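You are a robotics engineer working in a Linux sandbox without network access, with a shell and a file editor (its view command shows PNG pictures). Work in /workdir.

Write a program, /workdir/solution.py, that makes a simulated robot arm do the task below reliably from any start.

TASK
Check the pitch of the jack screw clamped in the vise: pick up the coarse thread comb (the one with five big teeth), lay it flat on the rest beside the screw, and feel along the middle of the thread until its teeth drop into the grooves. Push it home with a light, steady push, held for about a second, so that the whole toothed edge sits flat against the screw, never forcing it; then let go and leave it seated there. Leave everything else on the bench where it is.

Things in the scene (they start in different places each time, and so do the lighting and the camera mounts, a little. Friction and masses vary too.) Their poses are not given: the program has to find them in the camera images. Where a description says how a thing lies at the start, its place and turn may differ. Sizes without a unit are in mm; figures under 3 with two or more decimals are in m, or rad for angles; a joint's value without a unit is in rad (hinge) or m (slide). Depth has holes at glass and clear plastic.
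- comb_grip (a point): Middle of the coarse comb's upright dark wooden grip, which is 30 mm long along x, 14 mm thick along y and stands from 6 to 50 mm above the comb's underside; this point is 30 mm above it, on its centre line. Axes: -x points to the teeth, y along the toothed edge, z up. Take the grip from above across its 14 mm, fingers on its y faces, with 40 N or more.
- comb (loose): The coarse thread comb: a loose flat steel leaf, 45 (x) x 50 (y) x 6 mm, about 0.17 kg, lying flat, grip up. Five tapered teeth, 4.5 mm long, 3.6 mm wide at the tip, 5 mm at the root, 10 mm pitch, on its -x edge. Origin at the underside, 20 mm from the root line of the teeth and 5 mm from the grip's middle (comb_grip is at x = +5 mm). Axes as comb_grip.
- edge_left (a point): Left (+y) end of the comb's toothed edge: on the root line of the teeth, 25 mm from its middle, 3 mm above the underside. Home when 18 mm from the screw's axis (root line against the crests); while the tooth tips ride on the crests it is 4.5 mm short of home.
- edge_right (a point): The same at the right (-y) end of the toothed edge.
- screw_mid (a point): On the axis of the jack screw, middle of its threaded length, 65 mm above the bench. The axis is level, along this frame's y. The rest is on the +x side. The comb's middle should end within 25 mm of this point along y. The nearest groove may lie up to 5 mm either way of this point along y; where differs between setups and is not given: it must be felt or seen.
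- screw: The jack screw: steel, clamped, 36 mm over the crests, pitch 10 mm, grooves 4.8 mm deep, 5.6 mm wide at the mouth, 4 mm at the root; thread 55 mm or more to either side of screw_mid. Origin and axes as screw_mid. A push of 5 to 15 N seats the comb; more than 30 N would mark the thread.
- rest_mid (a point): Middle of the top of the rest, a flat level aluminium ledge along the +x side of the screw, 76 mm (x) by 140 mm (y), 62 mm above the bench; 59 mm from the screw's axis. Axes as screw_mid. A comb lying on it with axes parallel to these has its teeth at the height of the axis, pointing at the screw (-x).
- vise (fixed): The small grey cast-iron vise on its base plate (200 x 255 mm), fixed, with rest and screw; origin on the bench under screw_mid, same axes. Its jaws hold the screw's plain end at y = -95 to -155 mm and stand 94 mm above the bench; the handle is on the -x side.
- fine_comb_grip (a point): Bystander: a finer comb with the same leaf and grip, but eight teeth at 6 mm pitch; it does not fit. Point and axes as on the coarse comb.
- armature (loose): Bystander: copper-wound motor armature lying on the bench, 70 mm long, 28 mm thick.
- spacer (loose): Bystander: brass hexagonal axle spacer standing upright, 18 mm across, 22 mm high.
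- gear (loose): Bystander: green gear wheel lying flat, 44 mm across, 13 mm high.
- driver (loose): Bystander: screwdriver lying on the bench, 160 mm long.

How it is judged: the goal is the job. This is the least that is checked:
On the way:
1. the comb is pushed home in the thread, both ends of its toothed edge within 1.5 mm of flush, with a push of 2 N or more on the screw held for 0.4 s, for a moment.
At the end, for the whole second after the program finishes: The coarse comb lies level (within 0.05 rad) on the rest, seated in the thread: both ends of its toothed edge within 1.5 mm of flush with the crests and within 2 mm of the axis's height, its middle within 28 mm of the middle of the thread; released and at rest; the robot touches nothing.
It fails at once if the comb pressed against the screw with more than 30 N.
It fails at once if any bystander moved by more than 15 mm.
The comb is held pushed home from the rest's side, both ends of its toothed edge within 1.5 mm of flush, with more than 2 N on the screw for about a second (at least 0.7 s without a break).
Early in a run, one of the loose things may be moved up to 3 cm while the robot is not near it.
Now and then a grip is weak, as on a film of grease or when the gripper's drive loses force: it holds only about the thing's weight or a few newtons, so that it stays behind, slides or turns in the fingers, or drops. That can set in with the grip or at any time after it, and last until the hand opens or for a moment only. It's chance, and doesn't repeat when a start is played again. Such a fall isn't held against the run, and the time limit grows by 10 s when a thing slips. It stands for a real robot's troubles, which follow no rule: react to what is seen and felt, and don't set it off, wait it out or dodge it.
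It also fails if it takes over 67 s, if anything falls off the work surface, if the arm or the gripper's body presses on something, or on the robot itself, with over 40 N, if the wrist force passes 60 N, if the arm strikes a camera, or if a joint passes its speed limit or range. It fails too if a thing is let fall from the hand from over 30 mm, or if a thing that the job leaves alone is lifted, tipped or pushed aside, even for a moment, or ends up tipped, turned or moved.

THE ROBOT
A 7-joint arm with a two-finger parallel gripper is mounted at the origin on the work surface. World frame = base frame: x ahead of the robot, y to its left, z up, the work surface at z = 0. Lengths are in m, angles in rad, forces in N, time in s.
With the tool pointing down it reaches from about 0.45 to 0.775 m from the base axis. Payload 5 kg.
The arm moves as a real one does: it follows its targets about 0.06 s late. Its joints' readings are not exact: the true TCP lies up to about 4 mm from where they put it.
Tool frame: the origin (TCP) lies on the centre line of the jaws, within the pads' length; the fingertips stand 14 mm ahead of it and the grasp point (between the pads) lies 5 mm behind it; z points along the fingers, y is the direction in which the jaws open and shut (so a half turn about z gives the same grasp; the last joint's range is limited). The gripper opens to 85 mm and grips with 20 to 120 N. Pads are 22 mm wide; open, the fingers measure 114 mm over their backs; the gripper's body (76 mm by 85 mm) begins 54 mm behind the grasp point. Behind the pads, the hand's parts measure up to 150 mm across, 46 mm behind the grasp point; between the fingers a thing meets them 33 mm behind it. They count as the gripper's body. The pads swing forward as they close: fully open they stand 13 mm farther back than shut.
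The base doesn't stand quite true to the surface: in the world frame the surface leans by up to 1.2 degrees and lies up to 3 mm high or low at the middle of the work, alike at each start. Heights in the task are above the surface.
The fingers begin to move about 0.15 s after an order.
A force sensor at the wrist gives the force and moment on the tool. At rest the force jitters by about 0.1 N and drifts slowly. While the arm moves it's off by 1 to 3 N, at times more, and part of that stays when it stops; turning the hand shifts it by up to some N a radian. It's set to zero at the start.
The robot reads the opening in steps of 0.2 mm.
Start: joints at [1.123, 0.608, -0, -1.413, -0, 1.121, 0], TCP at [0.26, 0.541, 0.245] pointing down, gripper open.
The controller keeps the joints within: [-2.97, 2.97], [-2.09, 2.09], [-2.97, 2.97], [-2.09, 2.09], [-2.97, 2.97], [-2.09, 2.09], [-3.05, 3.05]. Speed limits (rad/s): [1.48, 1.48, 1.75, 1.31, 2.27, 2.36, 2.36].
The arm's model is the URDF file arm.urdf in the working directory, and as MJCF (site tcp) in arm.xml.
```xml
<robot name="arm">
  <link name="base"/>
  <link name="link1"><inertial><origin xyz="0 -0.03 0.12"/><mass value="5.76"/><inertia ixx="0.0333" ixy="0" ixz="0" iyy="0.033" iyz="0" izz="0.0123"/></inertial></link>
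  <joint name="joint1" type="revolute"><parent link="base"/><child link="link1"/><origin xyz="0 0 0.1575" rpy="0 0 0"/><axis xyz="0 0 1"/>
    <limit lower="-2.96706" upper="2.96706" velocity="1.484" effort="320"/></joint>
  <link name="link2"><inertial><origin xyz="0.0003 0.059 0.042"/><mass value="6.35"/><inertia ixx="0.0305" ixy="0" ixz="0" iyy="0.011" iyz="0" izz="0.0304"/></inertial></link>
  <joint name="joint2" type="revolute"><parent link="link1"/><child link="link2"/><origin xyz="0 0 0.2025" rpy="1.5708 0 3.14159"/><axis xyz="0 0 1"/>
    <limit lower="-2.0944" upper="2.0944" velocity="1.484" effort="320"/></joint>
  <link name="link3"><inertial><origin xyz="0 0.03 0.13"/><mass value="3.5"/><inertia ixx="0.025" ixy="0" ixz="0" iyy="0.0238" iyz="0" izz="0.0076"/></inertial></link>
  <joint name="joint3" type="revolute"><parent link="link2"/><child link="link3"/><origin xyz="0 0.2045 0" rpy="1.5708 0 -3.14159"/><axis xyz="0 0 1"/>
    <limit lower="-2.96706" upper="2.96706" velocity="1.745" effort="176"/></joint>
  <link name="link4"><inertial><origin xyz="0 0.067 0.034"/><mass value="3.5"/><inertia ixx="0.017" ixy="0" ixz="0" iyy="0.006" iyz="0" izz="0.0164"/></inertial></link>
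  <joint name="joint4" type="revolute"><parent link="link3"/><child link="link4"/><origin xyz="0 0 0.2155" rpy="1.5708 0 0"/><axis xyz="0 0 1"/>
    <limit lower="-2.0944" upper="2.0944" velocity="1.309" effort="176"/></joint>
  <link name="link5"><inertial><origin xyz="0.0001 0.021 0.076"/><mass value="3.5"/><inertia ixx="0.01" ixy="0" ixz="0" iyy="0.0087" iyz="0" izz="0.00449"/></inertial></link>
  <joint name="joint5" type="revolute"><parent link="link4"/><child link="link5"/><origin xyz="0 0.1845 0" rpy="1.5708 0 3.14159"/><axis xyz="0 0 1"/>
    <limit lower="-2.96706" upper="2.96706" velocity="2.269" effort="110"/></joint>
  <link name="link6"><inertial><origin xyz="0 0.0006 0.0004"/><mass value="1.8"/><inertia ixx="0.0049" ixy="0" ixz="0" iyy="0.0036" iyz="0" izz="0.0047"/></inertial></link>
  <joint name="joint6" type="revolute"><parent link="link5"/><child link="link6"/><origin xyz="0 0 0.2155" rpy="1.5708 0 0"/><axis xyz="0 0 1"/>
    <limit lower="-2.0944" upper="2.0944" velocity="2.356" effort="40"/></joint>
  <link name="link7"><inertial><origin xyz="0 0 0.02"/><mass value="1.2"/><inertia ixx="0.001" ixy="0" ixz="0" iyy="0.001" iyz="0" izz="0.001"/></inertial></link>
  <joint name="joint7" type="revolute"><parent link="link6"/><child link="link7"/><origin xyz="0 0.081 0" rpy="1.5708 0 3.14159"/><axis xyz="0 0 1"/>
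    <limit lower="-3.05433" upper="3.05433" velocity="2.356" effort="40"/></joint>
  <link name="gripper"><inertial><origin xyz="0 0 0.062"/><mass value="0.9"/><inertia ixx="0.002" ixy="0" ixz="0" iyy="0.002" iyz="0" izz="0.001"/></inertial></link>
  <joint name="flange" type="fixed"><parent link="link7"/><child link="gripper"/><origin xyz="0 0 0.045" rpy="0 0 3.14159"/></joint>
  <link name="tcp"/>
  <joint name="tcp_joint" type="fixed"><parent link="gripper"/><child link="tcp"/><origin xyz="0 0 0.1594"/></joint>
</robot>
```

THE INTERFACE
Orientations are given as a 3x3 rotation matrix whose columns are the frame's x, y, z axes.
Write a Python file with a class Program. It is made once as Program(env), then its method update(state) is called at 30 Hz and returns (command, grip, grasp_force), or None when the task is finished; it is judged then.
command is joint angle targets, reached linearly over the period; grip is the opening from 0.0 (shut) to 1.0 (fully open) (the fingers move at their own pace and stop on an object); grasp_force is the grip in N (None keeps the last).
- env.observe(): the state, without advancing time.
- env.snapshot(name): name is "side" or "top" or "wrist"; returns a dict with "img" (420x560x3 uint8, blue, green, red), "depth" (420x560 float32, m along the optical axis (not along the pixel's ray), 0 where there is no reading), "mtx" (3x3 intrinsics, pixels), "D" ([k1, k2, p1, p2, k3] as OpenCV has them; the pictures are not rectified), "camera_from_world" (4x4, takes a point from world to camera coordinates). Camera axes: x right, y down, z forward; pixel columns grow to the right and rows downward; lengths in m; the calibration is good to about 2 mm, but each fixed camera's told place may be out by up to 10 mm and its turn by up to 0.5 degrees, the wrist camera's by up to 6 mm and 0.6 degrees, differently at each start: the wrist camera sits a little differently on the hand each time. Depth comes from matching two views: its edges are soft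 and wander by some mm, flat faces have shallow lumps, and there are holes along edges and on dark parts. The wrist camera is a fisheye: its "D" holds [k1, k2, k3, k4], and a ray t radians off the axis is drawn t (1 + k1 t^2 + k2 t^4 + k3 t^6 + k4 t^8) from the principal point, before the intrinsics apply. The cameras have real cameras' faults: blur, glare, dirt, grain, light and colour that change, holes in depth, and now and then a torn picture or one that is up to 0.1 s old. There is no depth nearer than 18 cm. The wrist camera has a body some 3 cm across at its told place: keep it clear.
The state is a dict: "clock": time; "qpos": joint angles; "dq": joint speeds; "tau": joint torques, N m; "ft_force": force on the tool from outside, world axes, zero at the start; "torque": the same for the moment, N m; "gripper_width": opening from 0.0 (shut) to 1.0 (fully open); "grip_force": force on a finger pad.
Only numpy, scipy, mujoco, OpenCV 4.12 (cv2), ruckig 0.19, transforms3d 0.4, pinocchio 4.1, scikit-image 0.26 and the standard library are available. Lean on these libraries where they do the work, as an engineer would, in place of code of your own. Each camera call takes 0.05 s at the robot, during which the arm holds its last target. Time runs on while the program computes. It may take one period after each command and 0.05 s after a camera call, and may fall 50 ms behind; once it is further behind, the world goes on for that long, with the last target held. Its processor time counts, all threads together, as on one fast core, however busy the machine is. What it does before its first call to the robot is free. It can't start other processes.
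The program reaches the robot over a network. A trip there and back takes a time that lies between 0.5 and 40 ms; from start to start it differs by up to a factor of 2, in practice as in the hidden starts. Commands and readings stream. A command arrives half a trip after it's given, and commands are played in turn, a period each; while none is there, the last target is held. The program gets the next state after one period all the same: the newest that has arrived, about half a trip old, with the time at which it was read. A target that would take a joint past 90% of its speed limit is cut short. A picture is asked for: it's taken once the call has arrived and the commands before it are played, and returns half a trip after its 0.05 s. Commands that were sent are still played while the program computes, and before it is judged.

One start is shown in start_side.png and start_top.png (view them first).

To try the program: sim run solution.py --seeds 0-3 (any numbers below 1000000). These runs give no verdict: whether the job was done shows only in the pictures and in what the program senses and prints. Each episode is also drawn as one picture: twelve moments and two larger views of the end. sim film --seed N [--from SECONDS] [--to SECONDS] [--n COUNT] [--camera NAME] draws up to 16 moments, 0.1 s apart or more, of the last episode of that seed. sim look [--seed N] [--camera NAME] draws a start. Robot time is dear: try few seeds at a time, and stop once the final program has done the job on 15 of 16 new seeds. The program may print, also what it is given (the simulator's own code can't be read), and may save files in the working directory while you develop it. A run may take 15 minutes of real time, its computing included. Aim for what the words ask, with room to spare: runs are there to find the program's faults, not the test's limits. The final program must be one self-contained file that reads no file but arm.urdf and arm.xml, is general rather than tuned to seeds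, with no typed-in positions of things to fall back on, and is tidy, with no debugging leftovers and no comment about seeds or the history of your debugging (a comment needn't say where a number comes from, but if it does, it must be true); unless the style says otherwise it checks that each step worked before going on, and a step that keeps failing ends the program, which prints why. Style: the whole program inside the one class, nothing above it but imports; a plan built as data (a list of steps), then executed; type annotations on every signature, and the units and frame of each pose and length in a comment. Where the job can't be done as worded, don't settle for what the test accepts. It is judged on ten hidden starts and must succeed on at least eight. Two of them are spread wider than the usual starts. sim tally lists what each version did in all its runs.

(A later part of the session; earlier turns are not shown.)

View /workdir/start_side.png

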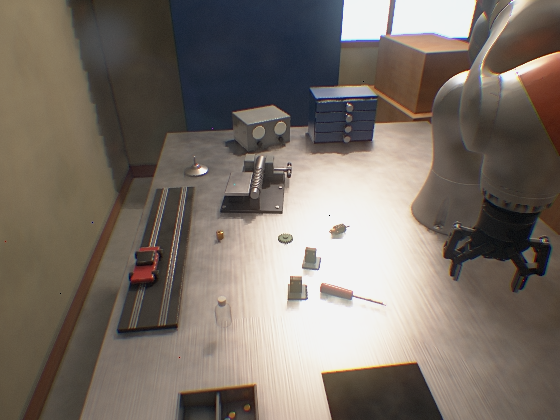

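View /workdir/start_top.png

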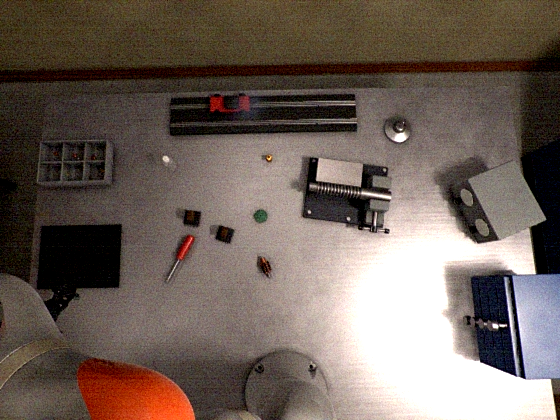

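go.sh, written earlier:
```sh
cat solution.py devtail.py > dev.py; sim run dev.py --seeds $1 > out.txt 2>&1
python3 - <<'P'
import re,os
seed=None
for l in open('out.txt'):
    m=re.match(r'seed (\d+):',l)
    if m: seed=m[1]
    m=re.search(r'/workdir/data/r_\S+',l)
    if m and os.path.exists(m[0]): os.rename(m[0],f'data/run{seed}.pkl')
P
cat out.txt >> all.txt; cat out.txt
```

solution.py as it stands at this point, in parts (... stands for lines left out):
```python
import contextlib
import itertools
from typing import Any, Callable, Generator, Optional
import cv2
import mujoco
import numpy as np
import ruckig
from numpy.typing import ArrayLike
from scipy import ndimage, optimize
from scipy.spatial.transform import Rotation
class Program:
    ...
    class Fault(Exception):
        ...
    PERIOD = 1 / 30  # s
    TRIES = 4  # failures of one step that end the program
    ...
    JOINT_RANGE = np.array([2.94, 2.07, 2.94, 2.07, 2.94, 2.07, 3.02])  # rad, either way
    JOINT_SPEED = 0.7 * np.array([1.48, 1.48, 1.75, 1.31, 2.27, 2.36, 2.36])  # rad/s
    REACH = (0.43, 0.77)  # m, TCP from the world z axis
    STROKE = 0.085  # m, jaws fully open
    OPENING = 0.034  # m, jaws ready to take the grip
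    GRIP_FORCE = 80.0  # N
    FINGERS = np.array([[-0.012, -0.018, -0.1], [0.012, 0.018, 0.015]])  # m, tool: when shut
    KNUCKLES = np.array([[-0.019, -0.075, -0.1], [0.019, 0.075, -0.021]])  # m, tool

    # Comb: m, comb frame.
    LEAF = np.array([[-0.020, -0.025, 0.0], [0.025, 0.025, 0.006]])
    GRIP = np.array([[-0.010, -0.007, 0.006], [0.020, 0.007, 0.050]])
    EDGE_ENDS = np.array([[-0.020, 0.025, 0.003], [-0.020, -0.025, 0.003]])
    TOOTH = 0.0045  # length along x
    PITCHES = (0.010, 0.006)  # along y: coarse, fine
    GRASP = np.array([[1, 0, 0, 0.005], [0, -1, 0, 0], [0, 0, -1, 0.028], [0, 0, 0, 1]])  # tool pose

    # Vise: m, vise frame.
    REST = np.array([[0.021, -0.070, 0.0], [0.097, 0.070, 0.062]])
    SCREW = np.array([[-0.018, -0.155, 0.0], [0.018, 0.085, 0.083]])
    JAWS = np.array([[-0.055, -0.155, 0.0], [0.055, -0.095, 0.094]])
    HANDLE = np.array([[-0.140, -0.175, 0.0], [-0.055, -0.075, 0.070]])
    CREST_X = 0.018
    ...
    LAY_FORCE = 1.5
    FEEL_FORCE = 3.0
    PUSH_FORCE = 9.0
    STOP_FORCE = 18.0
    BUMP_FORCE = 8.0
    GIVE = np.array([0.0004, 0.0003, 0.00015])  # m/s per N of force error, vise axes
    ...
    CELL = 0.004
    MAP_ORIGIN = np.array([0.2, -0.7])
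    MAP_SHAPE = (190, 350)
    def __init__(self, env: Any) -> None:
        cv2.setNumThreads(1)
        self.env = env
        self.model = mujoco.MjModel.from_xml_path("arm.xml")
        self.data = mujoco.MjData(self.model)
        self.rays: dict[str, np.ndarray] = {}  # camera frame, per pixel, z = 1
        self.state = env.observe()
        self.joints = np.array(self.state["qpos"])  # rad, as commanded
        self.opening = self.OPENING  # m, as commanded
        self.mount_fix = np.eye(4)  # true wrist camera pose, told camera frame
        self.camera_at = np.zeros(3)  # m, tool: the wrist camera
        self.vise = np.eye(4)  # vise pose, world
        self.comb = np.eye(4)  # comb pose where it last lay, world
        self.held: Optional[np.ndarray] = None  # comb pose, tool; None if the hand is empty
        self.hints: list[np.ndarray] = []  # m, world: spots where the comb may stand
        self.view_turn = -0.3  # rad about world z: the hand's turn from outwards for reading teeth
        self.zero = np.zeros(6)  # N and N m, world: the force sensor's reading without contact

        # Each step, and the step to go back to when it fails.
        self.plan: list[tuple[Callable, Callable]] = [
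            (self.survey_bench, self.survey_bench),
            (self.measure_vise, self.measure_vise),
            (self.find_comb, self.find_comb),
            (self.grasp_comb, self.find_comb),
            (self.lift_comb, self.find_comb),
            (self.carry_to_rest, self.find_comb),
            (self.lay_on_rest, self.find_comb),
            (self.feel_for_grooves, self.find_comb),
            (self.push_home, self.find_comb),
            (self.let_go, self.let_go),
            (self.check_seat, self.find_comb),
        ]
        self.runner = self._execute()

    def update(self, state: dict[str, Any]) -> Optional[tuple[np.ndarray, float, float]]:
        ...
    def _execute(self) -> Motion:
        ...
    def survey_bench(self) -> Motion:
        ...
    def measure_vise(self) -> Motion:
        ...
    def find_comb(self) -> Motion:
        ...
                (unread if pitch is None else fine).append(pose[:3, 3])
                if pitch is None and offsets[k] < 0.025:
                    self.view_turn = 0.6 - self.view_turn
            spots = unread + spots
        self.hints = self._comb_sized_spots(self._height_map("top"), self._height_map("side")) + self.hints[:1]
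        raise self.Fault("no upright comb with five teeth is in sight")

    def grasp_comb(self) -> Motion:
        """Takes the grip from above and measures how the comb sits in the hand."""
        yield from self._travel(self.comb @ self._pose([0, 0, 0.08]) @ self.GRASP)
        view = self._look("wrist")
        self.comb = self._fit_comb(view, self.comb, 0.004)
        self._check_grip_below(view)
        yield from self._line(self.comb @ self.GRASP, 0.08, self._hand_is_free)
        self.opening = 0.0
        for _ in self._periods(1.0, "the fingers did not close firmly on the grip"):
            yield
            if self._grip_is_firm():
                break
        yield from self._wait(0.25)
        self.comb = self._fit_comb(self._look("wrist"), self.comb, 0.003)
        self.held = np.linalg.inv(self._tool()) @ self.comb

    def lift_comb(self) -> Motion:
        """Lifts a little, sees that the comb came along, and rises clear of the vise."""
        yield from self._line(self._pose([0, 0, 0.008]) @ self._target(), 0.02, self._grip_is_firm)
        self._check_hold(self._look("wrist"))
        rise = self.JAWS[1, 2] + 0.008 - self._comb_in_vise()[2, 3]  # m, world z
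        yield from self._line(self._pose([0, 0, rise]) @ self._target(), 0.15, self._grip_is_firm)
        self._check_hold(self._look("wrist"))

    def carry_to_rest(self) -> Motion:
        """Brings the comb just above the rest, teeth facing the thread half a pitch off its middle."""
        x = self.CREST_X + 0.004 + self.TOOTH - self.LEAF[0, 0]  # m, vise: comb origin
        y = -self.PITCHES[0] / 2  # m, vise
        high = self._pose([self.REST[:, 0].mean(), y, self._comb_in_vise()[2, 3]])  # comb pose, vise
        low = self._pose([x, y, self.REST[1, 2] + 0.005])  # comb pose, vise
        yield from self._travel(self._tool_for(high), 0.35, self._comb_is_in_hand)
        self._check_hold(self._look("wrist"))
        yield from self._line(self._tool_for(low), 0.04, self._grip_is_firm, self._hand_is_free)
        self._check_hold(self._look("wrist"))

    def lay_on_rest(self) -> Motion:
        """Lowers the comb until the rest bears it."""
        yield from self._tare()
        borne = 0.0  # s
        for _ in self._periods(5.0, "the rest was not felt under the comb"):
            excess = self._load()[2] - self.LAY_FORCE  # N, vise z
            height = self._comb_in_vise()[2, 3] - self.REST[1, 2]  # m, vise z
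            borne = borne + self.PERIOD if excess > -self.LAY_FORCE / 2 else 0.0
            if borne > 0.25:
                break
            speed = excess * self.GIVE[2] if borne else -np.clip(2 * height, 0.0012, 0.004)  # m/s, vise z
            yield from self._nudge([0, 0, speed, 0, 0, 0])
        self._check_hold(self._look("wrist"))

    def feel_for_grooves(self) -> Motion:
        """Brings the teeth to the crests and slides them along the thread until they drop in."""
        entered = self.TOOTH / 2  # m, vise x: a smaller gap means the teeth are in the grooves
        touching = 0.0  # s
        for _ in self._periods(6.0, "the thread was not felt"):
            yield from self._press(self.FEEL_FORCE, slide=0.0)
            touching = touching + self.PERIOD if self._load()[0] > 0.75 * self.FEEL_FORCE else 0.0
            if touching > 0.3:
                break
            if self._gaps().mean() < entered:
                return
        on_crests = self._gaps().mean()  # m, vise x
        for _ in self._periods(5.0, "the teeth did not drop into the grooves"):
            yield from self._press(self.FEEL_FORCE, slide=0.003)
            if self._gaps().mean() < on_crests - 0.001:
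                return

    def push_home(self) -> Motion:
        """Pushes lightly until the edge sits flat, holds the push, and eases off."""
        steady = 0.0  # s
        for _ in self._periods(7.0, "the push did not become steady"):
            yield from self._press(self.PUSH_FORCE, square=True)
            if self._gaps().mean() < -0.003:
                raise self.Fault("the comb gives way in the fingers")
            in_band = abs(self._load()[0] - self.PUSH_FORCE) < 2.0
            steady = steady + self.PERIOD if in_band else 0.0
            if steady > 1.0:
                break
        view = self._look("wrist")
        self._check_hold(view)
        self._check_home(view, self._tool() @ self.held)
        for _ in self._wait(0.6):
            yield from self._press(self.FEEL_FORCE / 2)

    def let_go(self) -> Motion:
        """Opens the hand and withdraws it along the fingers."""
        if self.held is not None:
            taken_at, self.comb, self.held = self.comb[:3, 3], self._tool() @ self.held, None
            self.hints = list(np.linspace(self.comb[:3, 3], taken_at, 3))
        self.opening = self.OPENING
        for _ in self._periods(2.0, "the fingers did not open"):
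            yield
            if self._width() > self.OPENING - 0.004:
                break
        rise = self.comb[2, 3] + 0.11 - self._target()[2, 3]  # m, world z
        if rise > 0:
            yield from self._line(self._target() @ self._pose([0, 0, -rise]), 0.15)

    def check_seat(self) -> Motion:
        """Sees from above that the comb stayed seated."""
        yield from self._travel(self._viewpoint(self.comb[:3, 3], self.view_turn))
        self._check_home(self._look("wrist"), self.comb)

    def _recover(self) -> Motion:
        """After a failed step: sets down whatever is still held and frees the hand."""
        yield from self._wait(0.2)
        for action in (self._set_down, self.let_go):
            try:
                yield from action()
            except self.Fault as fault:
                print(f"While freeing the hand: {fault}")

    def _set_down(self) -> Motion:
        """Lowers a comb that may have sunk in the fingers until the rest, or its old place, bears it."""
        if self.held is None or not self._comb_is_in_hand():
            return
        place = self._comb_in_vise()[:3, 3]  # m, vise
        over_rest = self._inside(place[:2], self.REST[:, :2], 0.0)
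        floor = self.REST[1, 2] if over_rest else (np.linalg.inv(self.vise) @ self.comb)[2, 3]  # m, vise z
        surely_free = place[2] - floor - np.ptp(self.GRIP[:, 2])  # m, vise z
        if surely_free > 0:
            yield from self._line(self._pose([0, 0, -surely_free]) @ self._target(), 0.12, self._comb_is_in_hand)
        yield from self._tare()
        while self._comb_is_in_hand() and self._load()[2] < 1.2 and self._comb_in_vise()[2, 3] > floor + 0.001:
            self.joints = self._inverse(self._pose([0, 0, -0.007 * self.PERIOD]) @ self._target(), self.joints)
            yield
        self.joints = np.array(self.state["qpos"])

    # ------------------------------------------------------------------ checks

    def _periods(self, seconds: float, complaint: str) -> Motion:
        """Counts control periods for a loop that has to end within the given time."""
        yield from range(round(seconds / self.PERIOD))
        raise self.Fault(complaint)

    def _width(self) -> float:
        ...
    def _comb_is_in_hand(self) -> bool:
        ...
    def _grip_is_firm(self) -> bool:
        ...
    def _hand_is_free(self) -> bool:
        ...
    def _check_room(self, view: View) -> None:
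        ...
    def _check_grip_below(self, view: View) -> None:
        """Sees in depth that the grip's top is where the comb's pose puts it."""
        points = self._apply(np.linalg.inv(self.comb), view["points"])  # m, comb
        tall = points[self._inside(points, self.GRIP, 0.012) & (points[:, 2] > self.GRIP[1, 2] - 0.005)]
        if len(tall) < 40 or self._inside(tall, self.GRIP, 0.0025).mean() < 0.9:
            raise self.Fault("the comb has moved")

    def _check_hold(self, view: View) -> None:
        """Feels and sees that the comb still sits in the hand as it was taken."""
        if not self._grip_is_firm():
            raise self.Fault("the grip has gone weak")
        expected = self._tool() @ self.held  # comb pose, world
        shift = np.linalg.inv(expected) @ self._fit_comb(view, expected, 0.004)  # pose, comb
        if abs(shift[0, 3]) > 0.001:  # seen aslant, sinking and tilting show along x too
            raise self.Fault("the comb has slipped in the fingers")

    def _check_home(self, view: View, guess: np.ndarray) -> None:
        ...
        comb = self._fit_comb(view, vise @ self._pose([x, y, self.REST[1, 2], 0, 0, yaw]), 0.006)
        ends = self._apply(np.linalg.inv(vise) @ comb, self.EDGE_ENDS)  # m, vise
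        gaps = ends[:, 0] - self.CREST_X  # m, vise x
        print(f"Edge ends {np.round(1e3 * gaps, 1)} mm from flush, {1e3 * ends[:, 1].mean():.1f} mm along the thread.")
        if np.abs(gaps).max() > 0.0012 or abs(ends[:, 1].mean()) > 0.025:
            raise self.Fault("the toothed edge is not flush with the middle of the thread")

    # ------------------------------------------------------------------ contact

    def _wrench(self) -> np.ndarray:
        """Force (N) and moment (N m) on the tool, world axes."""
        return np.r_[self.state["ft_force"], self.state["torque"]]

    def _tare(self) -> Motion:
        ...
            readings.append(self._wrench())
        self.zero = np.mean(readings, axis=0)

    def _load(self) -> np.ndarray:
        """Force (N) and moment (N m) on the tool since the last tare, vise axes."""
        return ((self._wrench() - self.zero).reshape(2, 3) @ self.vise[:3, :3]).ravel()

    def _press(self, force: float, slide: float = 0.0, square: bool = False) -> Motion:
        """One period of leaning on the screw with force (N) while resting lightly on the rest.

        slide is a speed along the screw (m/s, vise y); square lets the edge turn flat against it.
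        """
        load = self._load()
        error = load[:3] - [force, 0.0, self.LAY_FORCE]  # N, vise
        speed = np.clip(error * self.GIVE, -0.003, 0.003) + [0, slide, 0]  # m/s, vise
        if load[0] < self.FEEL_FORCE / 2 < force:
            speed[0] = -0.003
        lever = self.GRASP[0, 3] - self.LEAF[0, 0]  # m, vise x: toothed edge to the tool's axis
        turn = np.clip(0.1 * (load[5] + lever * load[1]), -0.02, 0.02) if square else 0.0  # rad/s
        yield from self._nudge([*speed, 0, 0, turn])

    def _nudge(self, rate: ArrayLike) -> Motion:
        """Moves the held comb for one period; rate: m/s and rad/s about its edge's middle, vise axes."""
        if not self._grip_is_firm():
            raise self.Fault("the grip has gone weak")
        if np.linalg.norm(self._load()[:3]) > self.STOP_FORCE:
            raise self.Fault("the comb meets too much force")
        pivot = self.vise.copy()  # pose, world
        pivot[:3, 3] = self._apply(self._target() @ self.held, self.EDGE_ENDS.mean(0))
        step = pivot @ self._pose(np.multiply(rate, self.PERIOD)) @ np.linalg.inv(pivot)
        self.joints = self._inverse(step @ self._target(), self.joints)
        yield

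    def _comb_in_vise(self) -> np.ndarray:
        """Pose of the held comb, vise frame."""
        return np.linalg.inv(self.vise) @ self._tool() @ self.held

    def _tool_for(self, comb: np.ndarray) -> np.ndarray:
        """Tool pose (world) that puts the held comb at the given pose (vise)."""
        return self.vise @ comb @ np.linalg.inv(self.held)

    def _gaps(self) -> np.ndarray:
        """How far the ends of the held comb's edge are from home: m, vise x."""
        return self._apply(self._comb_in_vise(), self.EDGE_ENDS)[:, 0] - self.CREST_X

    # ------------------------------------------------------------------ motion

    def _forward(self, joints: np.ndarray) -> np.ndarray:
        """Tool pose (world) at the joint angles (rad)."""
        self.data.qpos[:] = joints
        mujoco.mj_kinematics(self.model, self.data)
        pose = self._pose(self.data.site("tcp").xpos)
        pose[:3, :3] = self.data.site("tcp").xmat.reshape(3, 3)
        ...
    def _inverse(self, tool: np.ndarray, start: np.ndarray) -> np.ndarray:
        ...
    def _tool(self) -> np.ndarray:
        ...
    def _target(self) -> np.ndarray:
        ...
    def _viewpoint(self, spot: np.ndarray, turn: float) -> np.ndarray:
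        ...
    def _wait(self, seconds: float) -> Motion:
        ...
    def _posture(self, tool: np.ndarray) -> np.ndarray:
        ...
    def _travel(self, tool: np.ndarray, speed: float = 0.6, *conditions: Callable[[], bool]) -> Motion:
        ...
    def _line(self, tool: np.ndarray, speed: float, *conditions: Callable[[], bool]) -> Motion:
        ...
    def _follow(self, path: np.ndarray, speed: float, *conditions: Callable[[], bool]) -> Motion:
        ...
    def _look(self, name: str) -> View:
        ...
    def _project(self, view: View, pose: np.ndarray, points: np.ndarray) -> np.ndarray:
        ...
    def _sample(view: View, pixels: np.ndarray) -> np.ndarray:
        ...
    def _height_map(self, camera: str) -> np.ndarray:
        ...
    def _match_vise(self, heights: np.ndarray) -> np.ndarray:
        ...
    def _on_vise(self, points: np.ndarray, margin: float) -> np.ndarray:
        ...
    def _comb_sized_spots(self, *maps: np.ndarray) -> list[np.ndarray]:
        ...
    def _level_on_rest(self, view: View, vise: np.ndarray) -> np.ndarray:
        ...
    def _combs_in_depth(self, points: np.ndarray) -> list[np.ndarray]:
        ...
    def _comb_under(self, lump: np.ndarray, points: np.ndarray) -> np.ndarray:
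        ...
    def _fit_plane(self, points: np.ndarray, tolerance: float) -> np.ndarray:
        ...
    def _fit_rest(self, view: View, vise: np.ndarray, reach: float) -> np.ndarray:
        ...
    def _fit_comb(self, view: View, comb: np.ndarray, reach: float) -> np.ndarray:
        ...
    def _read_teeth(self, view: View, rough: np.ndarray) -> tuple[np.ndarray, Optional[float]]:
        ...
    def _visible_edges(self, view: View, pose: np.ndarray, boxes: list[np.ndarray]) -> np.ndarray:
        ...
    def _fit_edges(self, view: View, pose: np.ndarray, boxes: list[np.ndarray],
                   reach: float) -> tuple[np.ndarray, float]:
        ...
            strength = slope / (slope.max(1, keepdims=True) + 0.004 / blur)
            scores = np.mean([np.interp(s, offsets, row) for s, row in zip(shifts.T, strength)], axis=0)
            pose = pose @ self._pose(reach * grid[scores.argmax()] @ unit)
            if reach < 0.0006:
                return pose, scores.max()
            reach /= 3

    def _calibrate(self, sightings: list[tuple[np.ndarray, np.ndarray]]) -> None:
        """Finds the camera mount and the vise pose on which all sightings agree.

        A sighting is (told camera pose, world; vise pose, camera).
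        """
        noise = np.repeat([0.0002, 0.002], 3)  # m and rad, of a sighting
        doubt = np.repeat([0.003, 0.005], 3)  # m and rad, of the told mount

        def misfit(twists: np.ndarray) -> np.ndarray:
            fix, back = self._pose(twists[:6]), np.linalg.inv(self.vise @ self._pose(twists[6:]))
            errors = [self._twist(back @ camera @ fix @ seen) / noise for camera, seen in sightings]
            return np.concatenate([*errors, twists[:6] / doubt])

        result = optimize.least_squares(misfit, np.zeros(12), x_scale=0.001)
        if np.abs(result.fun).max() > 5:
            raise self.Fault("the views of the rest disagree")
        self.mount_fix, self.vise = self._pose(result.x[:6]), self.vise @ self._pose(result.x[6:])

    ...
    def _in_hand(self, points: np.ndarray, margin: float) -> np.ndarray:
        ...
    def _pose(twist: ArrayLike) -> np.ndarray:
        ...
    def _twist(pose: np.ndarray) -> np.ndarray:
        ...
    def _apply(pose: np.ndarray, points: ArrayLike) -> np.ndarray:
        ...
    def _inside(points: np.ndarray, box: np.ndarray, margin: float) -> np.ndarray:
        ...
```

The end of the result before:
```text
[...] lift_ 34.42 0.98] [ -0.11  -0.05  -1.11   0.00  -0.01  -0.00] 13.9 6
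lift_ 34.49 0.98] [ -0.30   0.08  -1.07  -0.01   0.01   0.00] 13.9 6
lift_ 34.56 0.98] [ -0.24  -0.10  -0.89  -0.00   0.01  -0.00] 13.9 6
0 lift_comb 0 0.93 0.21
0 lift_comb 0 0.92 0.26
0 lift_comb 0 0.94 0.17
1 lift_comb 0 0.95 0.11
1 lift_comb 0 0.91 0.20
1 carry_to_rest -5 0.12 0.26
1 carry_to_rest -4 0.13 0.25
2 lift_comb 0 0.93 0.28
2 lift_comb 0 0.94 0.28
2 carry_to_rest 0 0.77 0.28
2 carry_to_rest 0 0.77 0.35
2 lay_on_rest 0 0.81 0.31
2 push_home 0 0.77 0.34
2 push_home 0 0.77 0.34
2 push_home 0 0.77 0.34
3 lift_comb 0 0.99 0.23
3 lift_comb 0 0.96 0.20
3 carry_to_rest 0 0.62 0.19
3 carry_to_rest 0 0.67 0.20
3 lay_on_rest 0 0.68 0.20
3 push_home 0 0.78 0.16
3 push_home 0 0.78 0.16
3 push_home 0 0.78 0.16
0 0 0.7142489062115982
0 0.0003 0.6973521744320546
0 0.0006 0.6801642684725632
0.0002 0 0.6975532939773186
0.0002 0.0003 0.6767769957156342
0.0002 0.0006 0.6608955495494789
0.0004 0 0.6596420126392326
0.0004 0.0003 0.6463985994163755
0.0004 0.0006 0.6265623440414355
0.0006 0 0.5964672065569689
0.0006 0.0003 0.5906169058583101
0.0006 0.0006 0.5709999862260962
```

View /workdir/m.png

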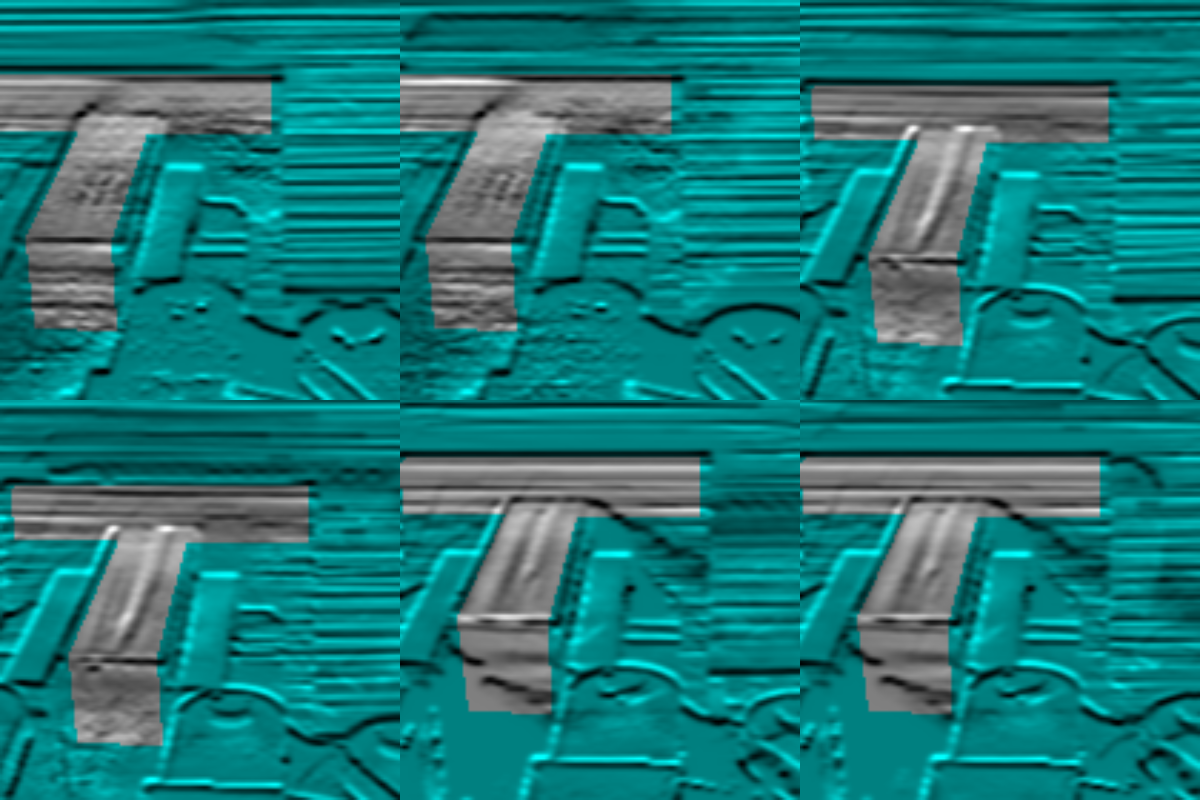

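```bash
cd /workdir; python3 - <<'E'
s=open('solution.py').read()
def rep(a,b):
    global s
    assert s.count(a)==1,a
    s=s.replace(a,b)
def blk(a,b,new):
    global s
    i=s.index(a); j=s.index(b,i); s=s[:i]+new+s[j:]
blk('    def grasp_comb','    def _recover','''    def grasp_comb(self) -> Motion:
        """Looks once more from just above the grip, then takes it across its thickness."""
        yield from self._travel(self.comb @ self._pose([0, 0, 0.08]) @ self.GRASP)
        view = self._look("wrist")
        self.comb = self._fit_comb(view, self.comb, 0.0015)
        self._check_grip_below(view)
        yield from self._line(self.comb @ self.GRASP, 0.08, self._hand_is_free)
        self.opening = 0.0
        for _ in self._periods(1.0, "the fingers did not close firmly on the grip"):
            yield
            if self._grip_is_firm():
                break
        self.holding = True
        yield from self._wait(0.2)
        self.grain = self._comb_grain()

    def lift_comb(self) -> Motion:
        """Lifts a little, sees that the comb came along, and rises clear of the vise."""
        yield from self._line(self._pose([0, 0, 0.008]) @ self._target(), 0.02, self._grip_is_firm)
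        self._check_hold()
        rise = self.JAWS[1, 2] + 0.008 - self._comb_in_vise()[2, 3]  # m, world z
        yield from self._line(self._pose([0, 0, rise]) @ self._target(), 0.15, self._grip_is_firm)
        self._check_hold()

    def carry_to_rest(self) -> Motion:
        """Brings the comb over the rest, teeth facing the thread half a pitch off its middle."""
        x = self.CREST_X + 0.009 + self.TOOTH - self.LEAF[0, 0]  # m, vise: comb origin
        y = -self.PITCHES[0] / 2  # m, vise
        high = self._pose([x, y, self._comb_in_vise()[2, 3]])  # comb pose, vise
        low = self._pose([x, y, self.REST[1, 2] + 0.006])  # comb pose, vise
        yield from self._travel(self.vise @ high @ self.GRASP, 0.35, self._comb_is_in_hand)
        # A changed look is a slip or just other light; then the comb goes all the way down by feel.
        if self._comb_looks_unmoved():
            yield from self._line(self.vise @ low @ self.GRASP, 0.04, self._grip_is_firm, self._hand_is_free)

    def lay_on_rest(self) -> Motion:
        """Lowers the comb until the rest bears it, which has to happen at the rest's height."""
        yield from self._tare()
        borne = 0.0  # s
        for _ in self._periods(10.0, "the rest was not felt under the comb"):
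            excess = self._load()[2] - self.LAY_FORCE  # N, vise z
            height = self._comb_in_vise()[2, 3] - self.REST[1, 2]  # m, vise z
            borne = borne + self.PERIOD if excess > -self.LAY_FORCE / 2 else 0.0
            if borne > 0.25 or height < -0.003:
                break
            speed = excess * self.GIVE[2] if borne else -np.clip(2 * height, 0.0012, self.PROBE_SPEED)  # m/s
            yield from self._nudge([0, 0, speed, 0, 0, 0])
        if getattr(self,"dbg",0): print("     laid",round(1e3*height,2))
        if abs(height) > 0.0015:
            raise self.Fault("the comb does not lie flat on the rest")
        self.grain = self._comb_grain()

    def feel_for_grooves(self) -> Motion:
        """Brings the teeth to the crests and slides them along the thread until they drop in."""
        touching = 0.0  # s
        for _ in self._periods(6.0, "the thread was not felt"):
            yield from self._press(self.FEEL_FORCE)
            touching = touching + self.PERIOD if self._load()[0] > 0.75 * self.FEEL_FORCE else 0.0
            if touching > 0.3:
                break
            if self._gap() < self.TOOTH / 2:
                return
        on_crests = self._gap()  # m, vise x
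        if getattr(self,"dbg",0): print("     crest",round(1e3*on_crests,2))
        for _ in self._periods(6.0, "the teeth did not drop into the grooves"):
            yield from self._press(self.FEEL_FORCE, slide=0.003)
            if self._gap() < on_crests - 0.001:
                return

    def push_home(self) -> Motion:
        """Pushes lightly until the whole edge bears on the screw, and holds that for a second."""
        steady = 0.0  # s
        for _ in self._periods(7.0, "the push did not become steady"):
            yield from self._press(self.PUSH_FORCE, square=True)
            if self._gap() < -0.003:
                raise self.Fault("the comb gives way in the fingers")
            flat = abs(self._edge_moment()) < 0.7 * self.PUSH_FORCE * self.LEAF[1, 1]
            steady = steady + self.PERIOD if flat and abs(self._load()[0] - self.PUSH_FORCE) < 2.5 else 0.0
            if steady > 1.0:
                break
        if getattr(self,"dbg",0): print("     home",round(1e3*self._gap(),2),self._load())
        self._check_hold()
        if self._gap() > 0.0015:
            raise self.Fault("the comb stopped short of home")

    def let_go(self) -> Motion:
        """Eases off, opens the hand and withdraws it along the fingers."""
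        if self.holding:
            taken_at, self.comb = self.comb[:3, 3], self.vise @ self._comb_in_vise()  # m and pose, world
            self.hints, self.holding = list(np.linspace(self.comb[:3, 3], taken_at, 3)), False
            for joints in np.linspace(self.joints, self.state["qpos"], 9):
                self.joints = joints
                yield
        self.opening = self.OPENING
        for _ in self._periods(2.0, "the fingers did not open"):
            yield
            if self._width() > self.OPENING - 0.004:
                break
        rise = self.comb[2, 3] + 0.11 - self._target()[2, 3]  # m, world z
        if rise > 0.005:
            yield from self._line(self._target() @ self._pose([0, 0, -rise]), 0.15)

    def check_seat(self) -> Motion:
        """Sees from above that the comb stayed seated, measuring it against the rest."""
        yield from self._travel(self._viewpoint(self.comb[:3, 3], 0.0))
        view = self._look("wrist")
        vise = self._fit_rest(view, self.vise, 0.003)  # pose, world
        comb = self._fit_comb(view, self.comb, 0.005)  # pose, world
        ends = self._apply(np.linalg.inv(vise) @ comb, self.EDGE_ENDS)  # m, vise
        gaps, along = ends[:, 0] - self.CREST_X, ends[:, 1].mean()  # m, vise x and y
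        print(f"Edge ends {np.round(1e3 * gaps, 1)} mm from flush, {1e3 * along:.1f} mm from the thread's middle.")
        if np.abs(gaps).max() > 0.0013 or abs(along) > 0.025:
            raise self.Fault("the toothed edge is not flush with the middle of the thread")

''')
rep("if self.held is None or not","if not self.holding or not")
blk('        while self._comb_is_in_hand() and self._load','\n    # ------------------------------------------------------------------ checks','''        while self._comb_is_in_hand() and self._comb_in_vise()[2, 3] > floor + 0.001:
            if self._load()[2] > self.LAY_FORCE or not self._hand_is_free():
                return
            lower = self._pose([0, 0, -self.PROBE_SPEED * self.PERIOD]) @ self._target()  # tool pose, world
            self.joints = self._inverse(lower, self.joints)
            yield
''')
blk('    def _check_hold','    # ------------------------------------------------------------------ contact','''    def _comb_grain(self) -> np.ndarray:
        """The held comb's fine texture in a wrist picture, with the lighting evened out."""
        view = self._look("wrist")
        slope = cv2.Sobel(cv2.GaussianBlur(view["image"].mean(2), (0, 0), 1.0, sigmaY=0.7), -1, 0, 1)
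        slope /= np.sqrt(cv2.GaussianBlur(slope ** 2, (0, 0), 4)) + 0.04
        mask = np.zeros(slope.shape, np.uint8)
        for box in self.BESIDE_FINGERS:
            corners = np.array(list(itertools.product(*box.T)))  # m, comb
            pixels = self._project(view, self.vise @ self._comb_in_vise(), corners)
            cv2.fillConvexPoly(mask, cv2.convexHull(np.rint(pixels).astype(np.int32)), 1)
        grain = (slope - slope[mask > 0].mean()) * mask
        return grain / np.linalg.norm(grain)

    def _comb_looks_unmoved(self) -> bool:
        """Whether the held comb's grain is where the last look saw it, to a pixel."""
        before, self.grain = self.grain, self._comb_grain()
        if getattr(self,"dbg",0): print("     grain",np.array([np.sum(before * np.roll(self.grain, rows, 0)) for rows in (-1, 0, 1)]))
        return max(np.sum(before * np.roll(self.grain, rows, 0)) for rows in (-1, 0, 1)) > 0.5

    def _check_hold(self) -> None:
        if not self._comb_looks_unmoved():
            raise self.Fault("the comb has slipped in the fingers")

''')
rep('''            speed[0] = -0.003
        lever = self.GRASP[0, 3] - self.LEAF[0, 0]  # m, vise x: toothed edge to the tool's axis
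        turn = np.clip(0.1 * (load[5] + lever * load[1]), -0.02, 0.02) if square else 0.0  # rad/s
''','''            speed[0] = -np.clip(2 * (self._gap() - self.TOOTH), 0.003, self.PROBE_SPEED)
        turn = np.clip(0.1 * self._edge_moment(), -0.02, 0.02) if square else 0.0  # rad/s, vise z
''')
rep("if load[0] < self.FEEL_FORCE / 2 < force:","if load[0] < self.FEEL_FORCE / 2:")
rep('''    def _press(''','''    def _edge_moment(self) -> float:
        """Moment (N m) about vise z through the middle of the toothed edge."""
        load = self._load()
        return load[5] + (self.GRASP[0, 3] - self.LEAF[0, 0]) * load[1]

    def _press(''')
rep("self._target() @ self.held, self.EDGE","self._target() @ np.linalg.inv(self.GRASP), self.EDGE")
rep("@ self._tool() @ self.held","@ self._tool() @ np.linalg.inv(self.GRASP)")
blk('    def _tool_for','\n    # ------------------------------------------------------------------ motion','''    def _gap(self) -> float:
        """How far the held comb's toothed edge is from home: m, vise x."""
        return self._apply(self._comb_in_vise(), self.EDGE_ENDS.mean(0))[0] - self.CREST_X
''')
rep("        self.held: Optional[np.ndarray] = None  # comb pose, tool; None if the hand is empty\n","        self.holding = False\n        self.grain = np.zeros(0)  # the held comb as last seen, see _comb_grain\n")
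rep("    TOOTH = 0.0045","""    BESIDE_FINGERS = np.array([  # boxes: what the wrist camera sees of a held comb
        [[0.017, -0.023, 0.005], [0.025, 0.023, 0.006]],
        [[0.020, -0.005, 0.006], [0.020, 0.005, 0.050]],
        [[0.008, -0.005, 0.050], [0.020, 0.005, 0.050]],
    ])
    TOOTH = 0.0045""")
rep("    GIVE = ","    PROBE_SPEED = 0.006  # m/s, where contact may come at any moment\n    GIVE = ")
rep("TRIES = 4","TRIES = 5")
assert 'self.held' not in s
open('solution.py','w').write(s)
d=open('devtail.py').read()
i=d.index('    def _tare'); j=d.index('    def _calibrate'); d=d[:i]+d[j:]
d=d.replace("s.p.held","None").replace("s.held","None").replace("TRIES=2","TRIES=3")
open('devtail.py','w').write(d)
E
bash go.sh 0-1; bash go.sh 4-5
```

```text
seed 0: ran (30.77 s, 0.97 s of it while the program computed)
  peaks (forces smoothed over 0.04 s; joint_speed as a share of its limit): {'wrist_N': 9.09, 'joint_speed': 0.7}
  printed:
    [0.0] survey_bench
         misfit 0.015388589 0.029055964
    [0.0] measure_vise
         fit 1 q 0.93 [ -6.63  -8.52 -30.75]
         fit 1 q 0.94 [-4.44  5.19 -0.  ]
         fix [-3.14 -3.3  -0.9   2.43  8.41  2.44] vise [ 504.16  -42.41    5.71    0.94    1.51 -292.71]
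    [5.1] find_comb
         ends 0 323 [0.03 0.01]
         fit 2 q 0.71 [-1.   -0.67 10.  ]
         teeth [-0.21  0.35]
         ends 267 3 [0.01 0.03]
         fit 2 q 0.76 [ 0.39 -0.94  3.33]
         teeth [ 0.89 -0.24]
    [7.9] grasp_comb
         fit 2 q 0.73 [ 0.19 -0.19 -5.63]
    [11.8] lift_comb
         grain [0.45 0.92 0.38]
         grain [0.43 0.94 0.4 ]
    [14.6] carry_to_rest
         grain [0.21 0.51 0.18]
    [18.1] lay_on_rest
         laid 0.03
    [20.2] feel_for_grooves
         crest 4.65
    [23.4] push_home
         home 0.02 [ 8.85 -0.32  1.35 -0.05 -2.    0.01]
         grain [0.39 0.8  0.45]
    [25.9] let_go
    [27.9] check_seat
         fit 1 q 0.84 [ 0.   -0.25 -0.  ]
         fit 2 q 0.74 [ 0.42 -0.63  6.25]
    Edge ends [0.4 0.5] mm from flush, -3.2 mm from the thread's middle.
    Done: the coarse comb is seated in the thread.
    /workdir/data/r_504_42.pkl
seed 1: ran (34.83 s, 1.01 s of it while the program computed)
  peaks (forces smoothed over 0.04 s; joint_speed as a share of its limit): {'wrist_N': 8.66, 'joint_speed': 0.7}
  printed:
    [0.0] survey_bench
         misfit 0.01536914 0.02777191
    [0.0] measure_vise
         fit 1 q 0.93 [ -1.41 -13.86   2.98]
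         fit 1 q 0.94 [7.41 3.98 1.98]
         fix [ 3.63 -2.62 -0.72  2.41  1.45  0.24] vise [ 591.29 -149.      2.91    1.41    0.95  265.91]
    [5.2] find_comb
         ends 0 453 [0.01 0.03]
         ends 0 427 [0.01 0.03]
         fit 2 q 0.71 [-0.67  0.67  0.  ]
         teeth [ 0.25 -0.12]
    [7.5] grasp_comb
         fit 2 q 0.63 [ 0.19  0.38 -5.62]
    [12.2] lift_comb
         grain [0.6  0.95 0.61]
         grain [0.61 0.94 0.61]
    [15.1] carry_to_rest
         grain [0.17 0.26 0.24]
    [16.7] lay_on_rest
         laid 0.16
    [24.6] feel_for_grooves
    [27.5] push_home
         home -0.77 [ 8.83 -0.08  0.99  0.03 -1.95 -0.  ]
         grain [0.47 0.79 0.6 ]
    [29.7] let_go
    [31.8] check_seat
         fit 1 q 0.89 [ 0.13  0.   -0.  ]
         fit 2 q 0.77 [ 1.25 -0.56  4.17]
    Edge ends [0.4 0.3] mm from flush, -5.9 mm from the thread's middle.
    Done: the coarse comb is seated in the thread.
    /workdir/data/r_591_149.pkl
seed 0 drawn, picture: /workdir/pics/film_14_0.png
seed 1 drawn, picture: /workdir/pics/film_14_1.png
2 run
seed 4: ran (44.2 s, 1.16 s of it while the program computed)
  peaks (forces smoothed over 0.04 s; joint_speed as a share of its limit): {'wrist_N': 8.77, 'joint_speed': 0.7}
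  printed:
    [0.0] survey_bench
         misfit 0.015389529 0.029243954
    [0.0] measure_vise
         fit 1 q 0.95 [ 4.72 -0.74  8.93]
         fit 1 q 0.94 [ 0.19 -0.19  0.  ]
         fix [-0.23  1.    0.27  3.63  1.44  0.4 ] vise [ 524.22 -194.15   -1.92   -0.56    2.36 -252.89]
    [5.3] find_comb
         ends 0 124 [0.03 0.01]
         ends 255 0 [0.01 0.03]
         fit 2 q 0.82 [ 0.67 -0.33 -5.  ]
         teeth [-0.44  0.84]
         ends 0 440 [0.03 0.01]
         ends 285 7 [0.01 0.03]
         fit 2 q 0.78 [ -0.67  -0.16 -15.  ]
         teeth [ 0.84 -0.22]
    [8.1] grasp_comb
         fit 2 q 0.72 [-0.75  0.19  0.  ]
    [11.6] lift_comb
    11.9 s: lift_comb failed: stopped, as it no longer holds that the grip is firm
    [14.1] find_comb
         ends 0 431 [0.03 0.01]
         ends 183 13 [0.01 0.03]
         fit 2 q 0.75 [-0.67 -0.5  -0.  ]
         teeth [ 0.8 -0.2]
    [15.0] grasp_comb
         fit 2 q 0.73 [-0.75  0.   -5.63]
    [18.4] lift_comb
    18.7 s: lift_comb failed: stopped, as it no longer holds that the grip is firm
    [20.9] find_comb
         ends 0 417 [0.03 0.01]
         ends 257 7 [0.01 0.03]
         fit 2 q 0.75 [-0.33 -0.17  0.  ]
         teeth [ 0.75 -0.19]
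    [21.8] grasp_comb
         fit 2 q 0.74 [0.19 0.   0.  ]
    [25.3] lift_comb
         grain [0.43 0.97 0.35]
         grain [0.42 0.97 0.42]
    [28.1] carry_to_rest
         grain [0.32 0.78 0.39]
    [31.7] lay_on_rest
         laid 0.08
    [33.8] feel_for_grooves
         crest 4.55
    [36.7] push_home
         home 0.04 [ 8.63  0.12  1.15  0.02 -1.94 -0.03]
         grain [0.38 0.95 0.64]
    [39.1] let_go
    [41.1] check_seat
         fit 1 q 0.89 [ 0. -0. -0.]
         fit 2 q 0.81 [ 0.42 -0.62  0.  ]
    Edge ends [0.6 0.3] mm from flush, -4.1 mm from the thread's middle.
    Done: the coarse comb is seated in the thread.
    /workdir/data/r_524_194.pkl
seed 5: ran (39.53 s, 0.97 s of it while the program computed)
  peaks (forces smoothed over 0.04 s; joint_speed as a share of its limit): {'wrist_N': 8.75, 'joint_speed': 0.7}
  printed:
    [0.0] survey_bench
         misfit 0.016280722 0.028491981
    [0.0] measure_vise
         fit 1 q 0.94 [  5.83   1.28 -51.59]
         fit 1 q 0.95 [-3.61 -6.02 -0.  ]
         fix [-2.08  3.47  0.95 -0.07 -0.57 -0.07] vise [ 481.7  -204.42    0.81   -0.1     1.23 -138.94]
    [5.3] find_comb
         ends 294 0 [0.01 0.03]
         fit 2 q 0.83 [-0.11 -0.17  3.33]
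         teeth [-0.45  0.82]
         ends 203 0 [0.03 0.01]
         ends 218 9 [0.03 0.01]
         fit 2 q 0.71 [ 0.33  0.33 -0.  ]
         teeth [ 0.82 -0.22]
    [9.2] grasp_comb
         fit 2 q 0.60 [ 0.19  0.5  -7.5 ]
    [13.6] lift_comb
         grain [0.39 0.89 0.42]
         grain [0.39 0.83 0.39]
    [16.4] carry_to_rest
         grain [0.23 0.42 0.18]
    [18.8] lay_on_rest
         laid -0.06
    [26.8] feel_for_grooves
         crest 4.33
    [32.1] push_home
         home -0.33 [ 8.83  0.37  1.24  0.11 -1.94  0.01]
         grain [0.44 0.79 0.47]
    [34.6] let_go
    [36.6] check_seat
         fit 1 q 0.88 [ 0.12 -0.13 -1.34]
         fit 2 q 0.75 [ 0.76 -0.62 -2.08]
    Edge ends [0.2 0.4] mm from flush, 2.5 mm from the thread's middle.
    Done: the coarse comb is seated in the thread.
    /workdir/data/r_482_204.pkl
seed 4 drawn, picture: /workdir/pics/film_16_4.png
seed 5 drawn, picture: /workdir/pics/film_16_5.png
2 run
```

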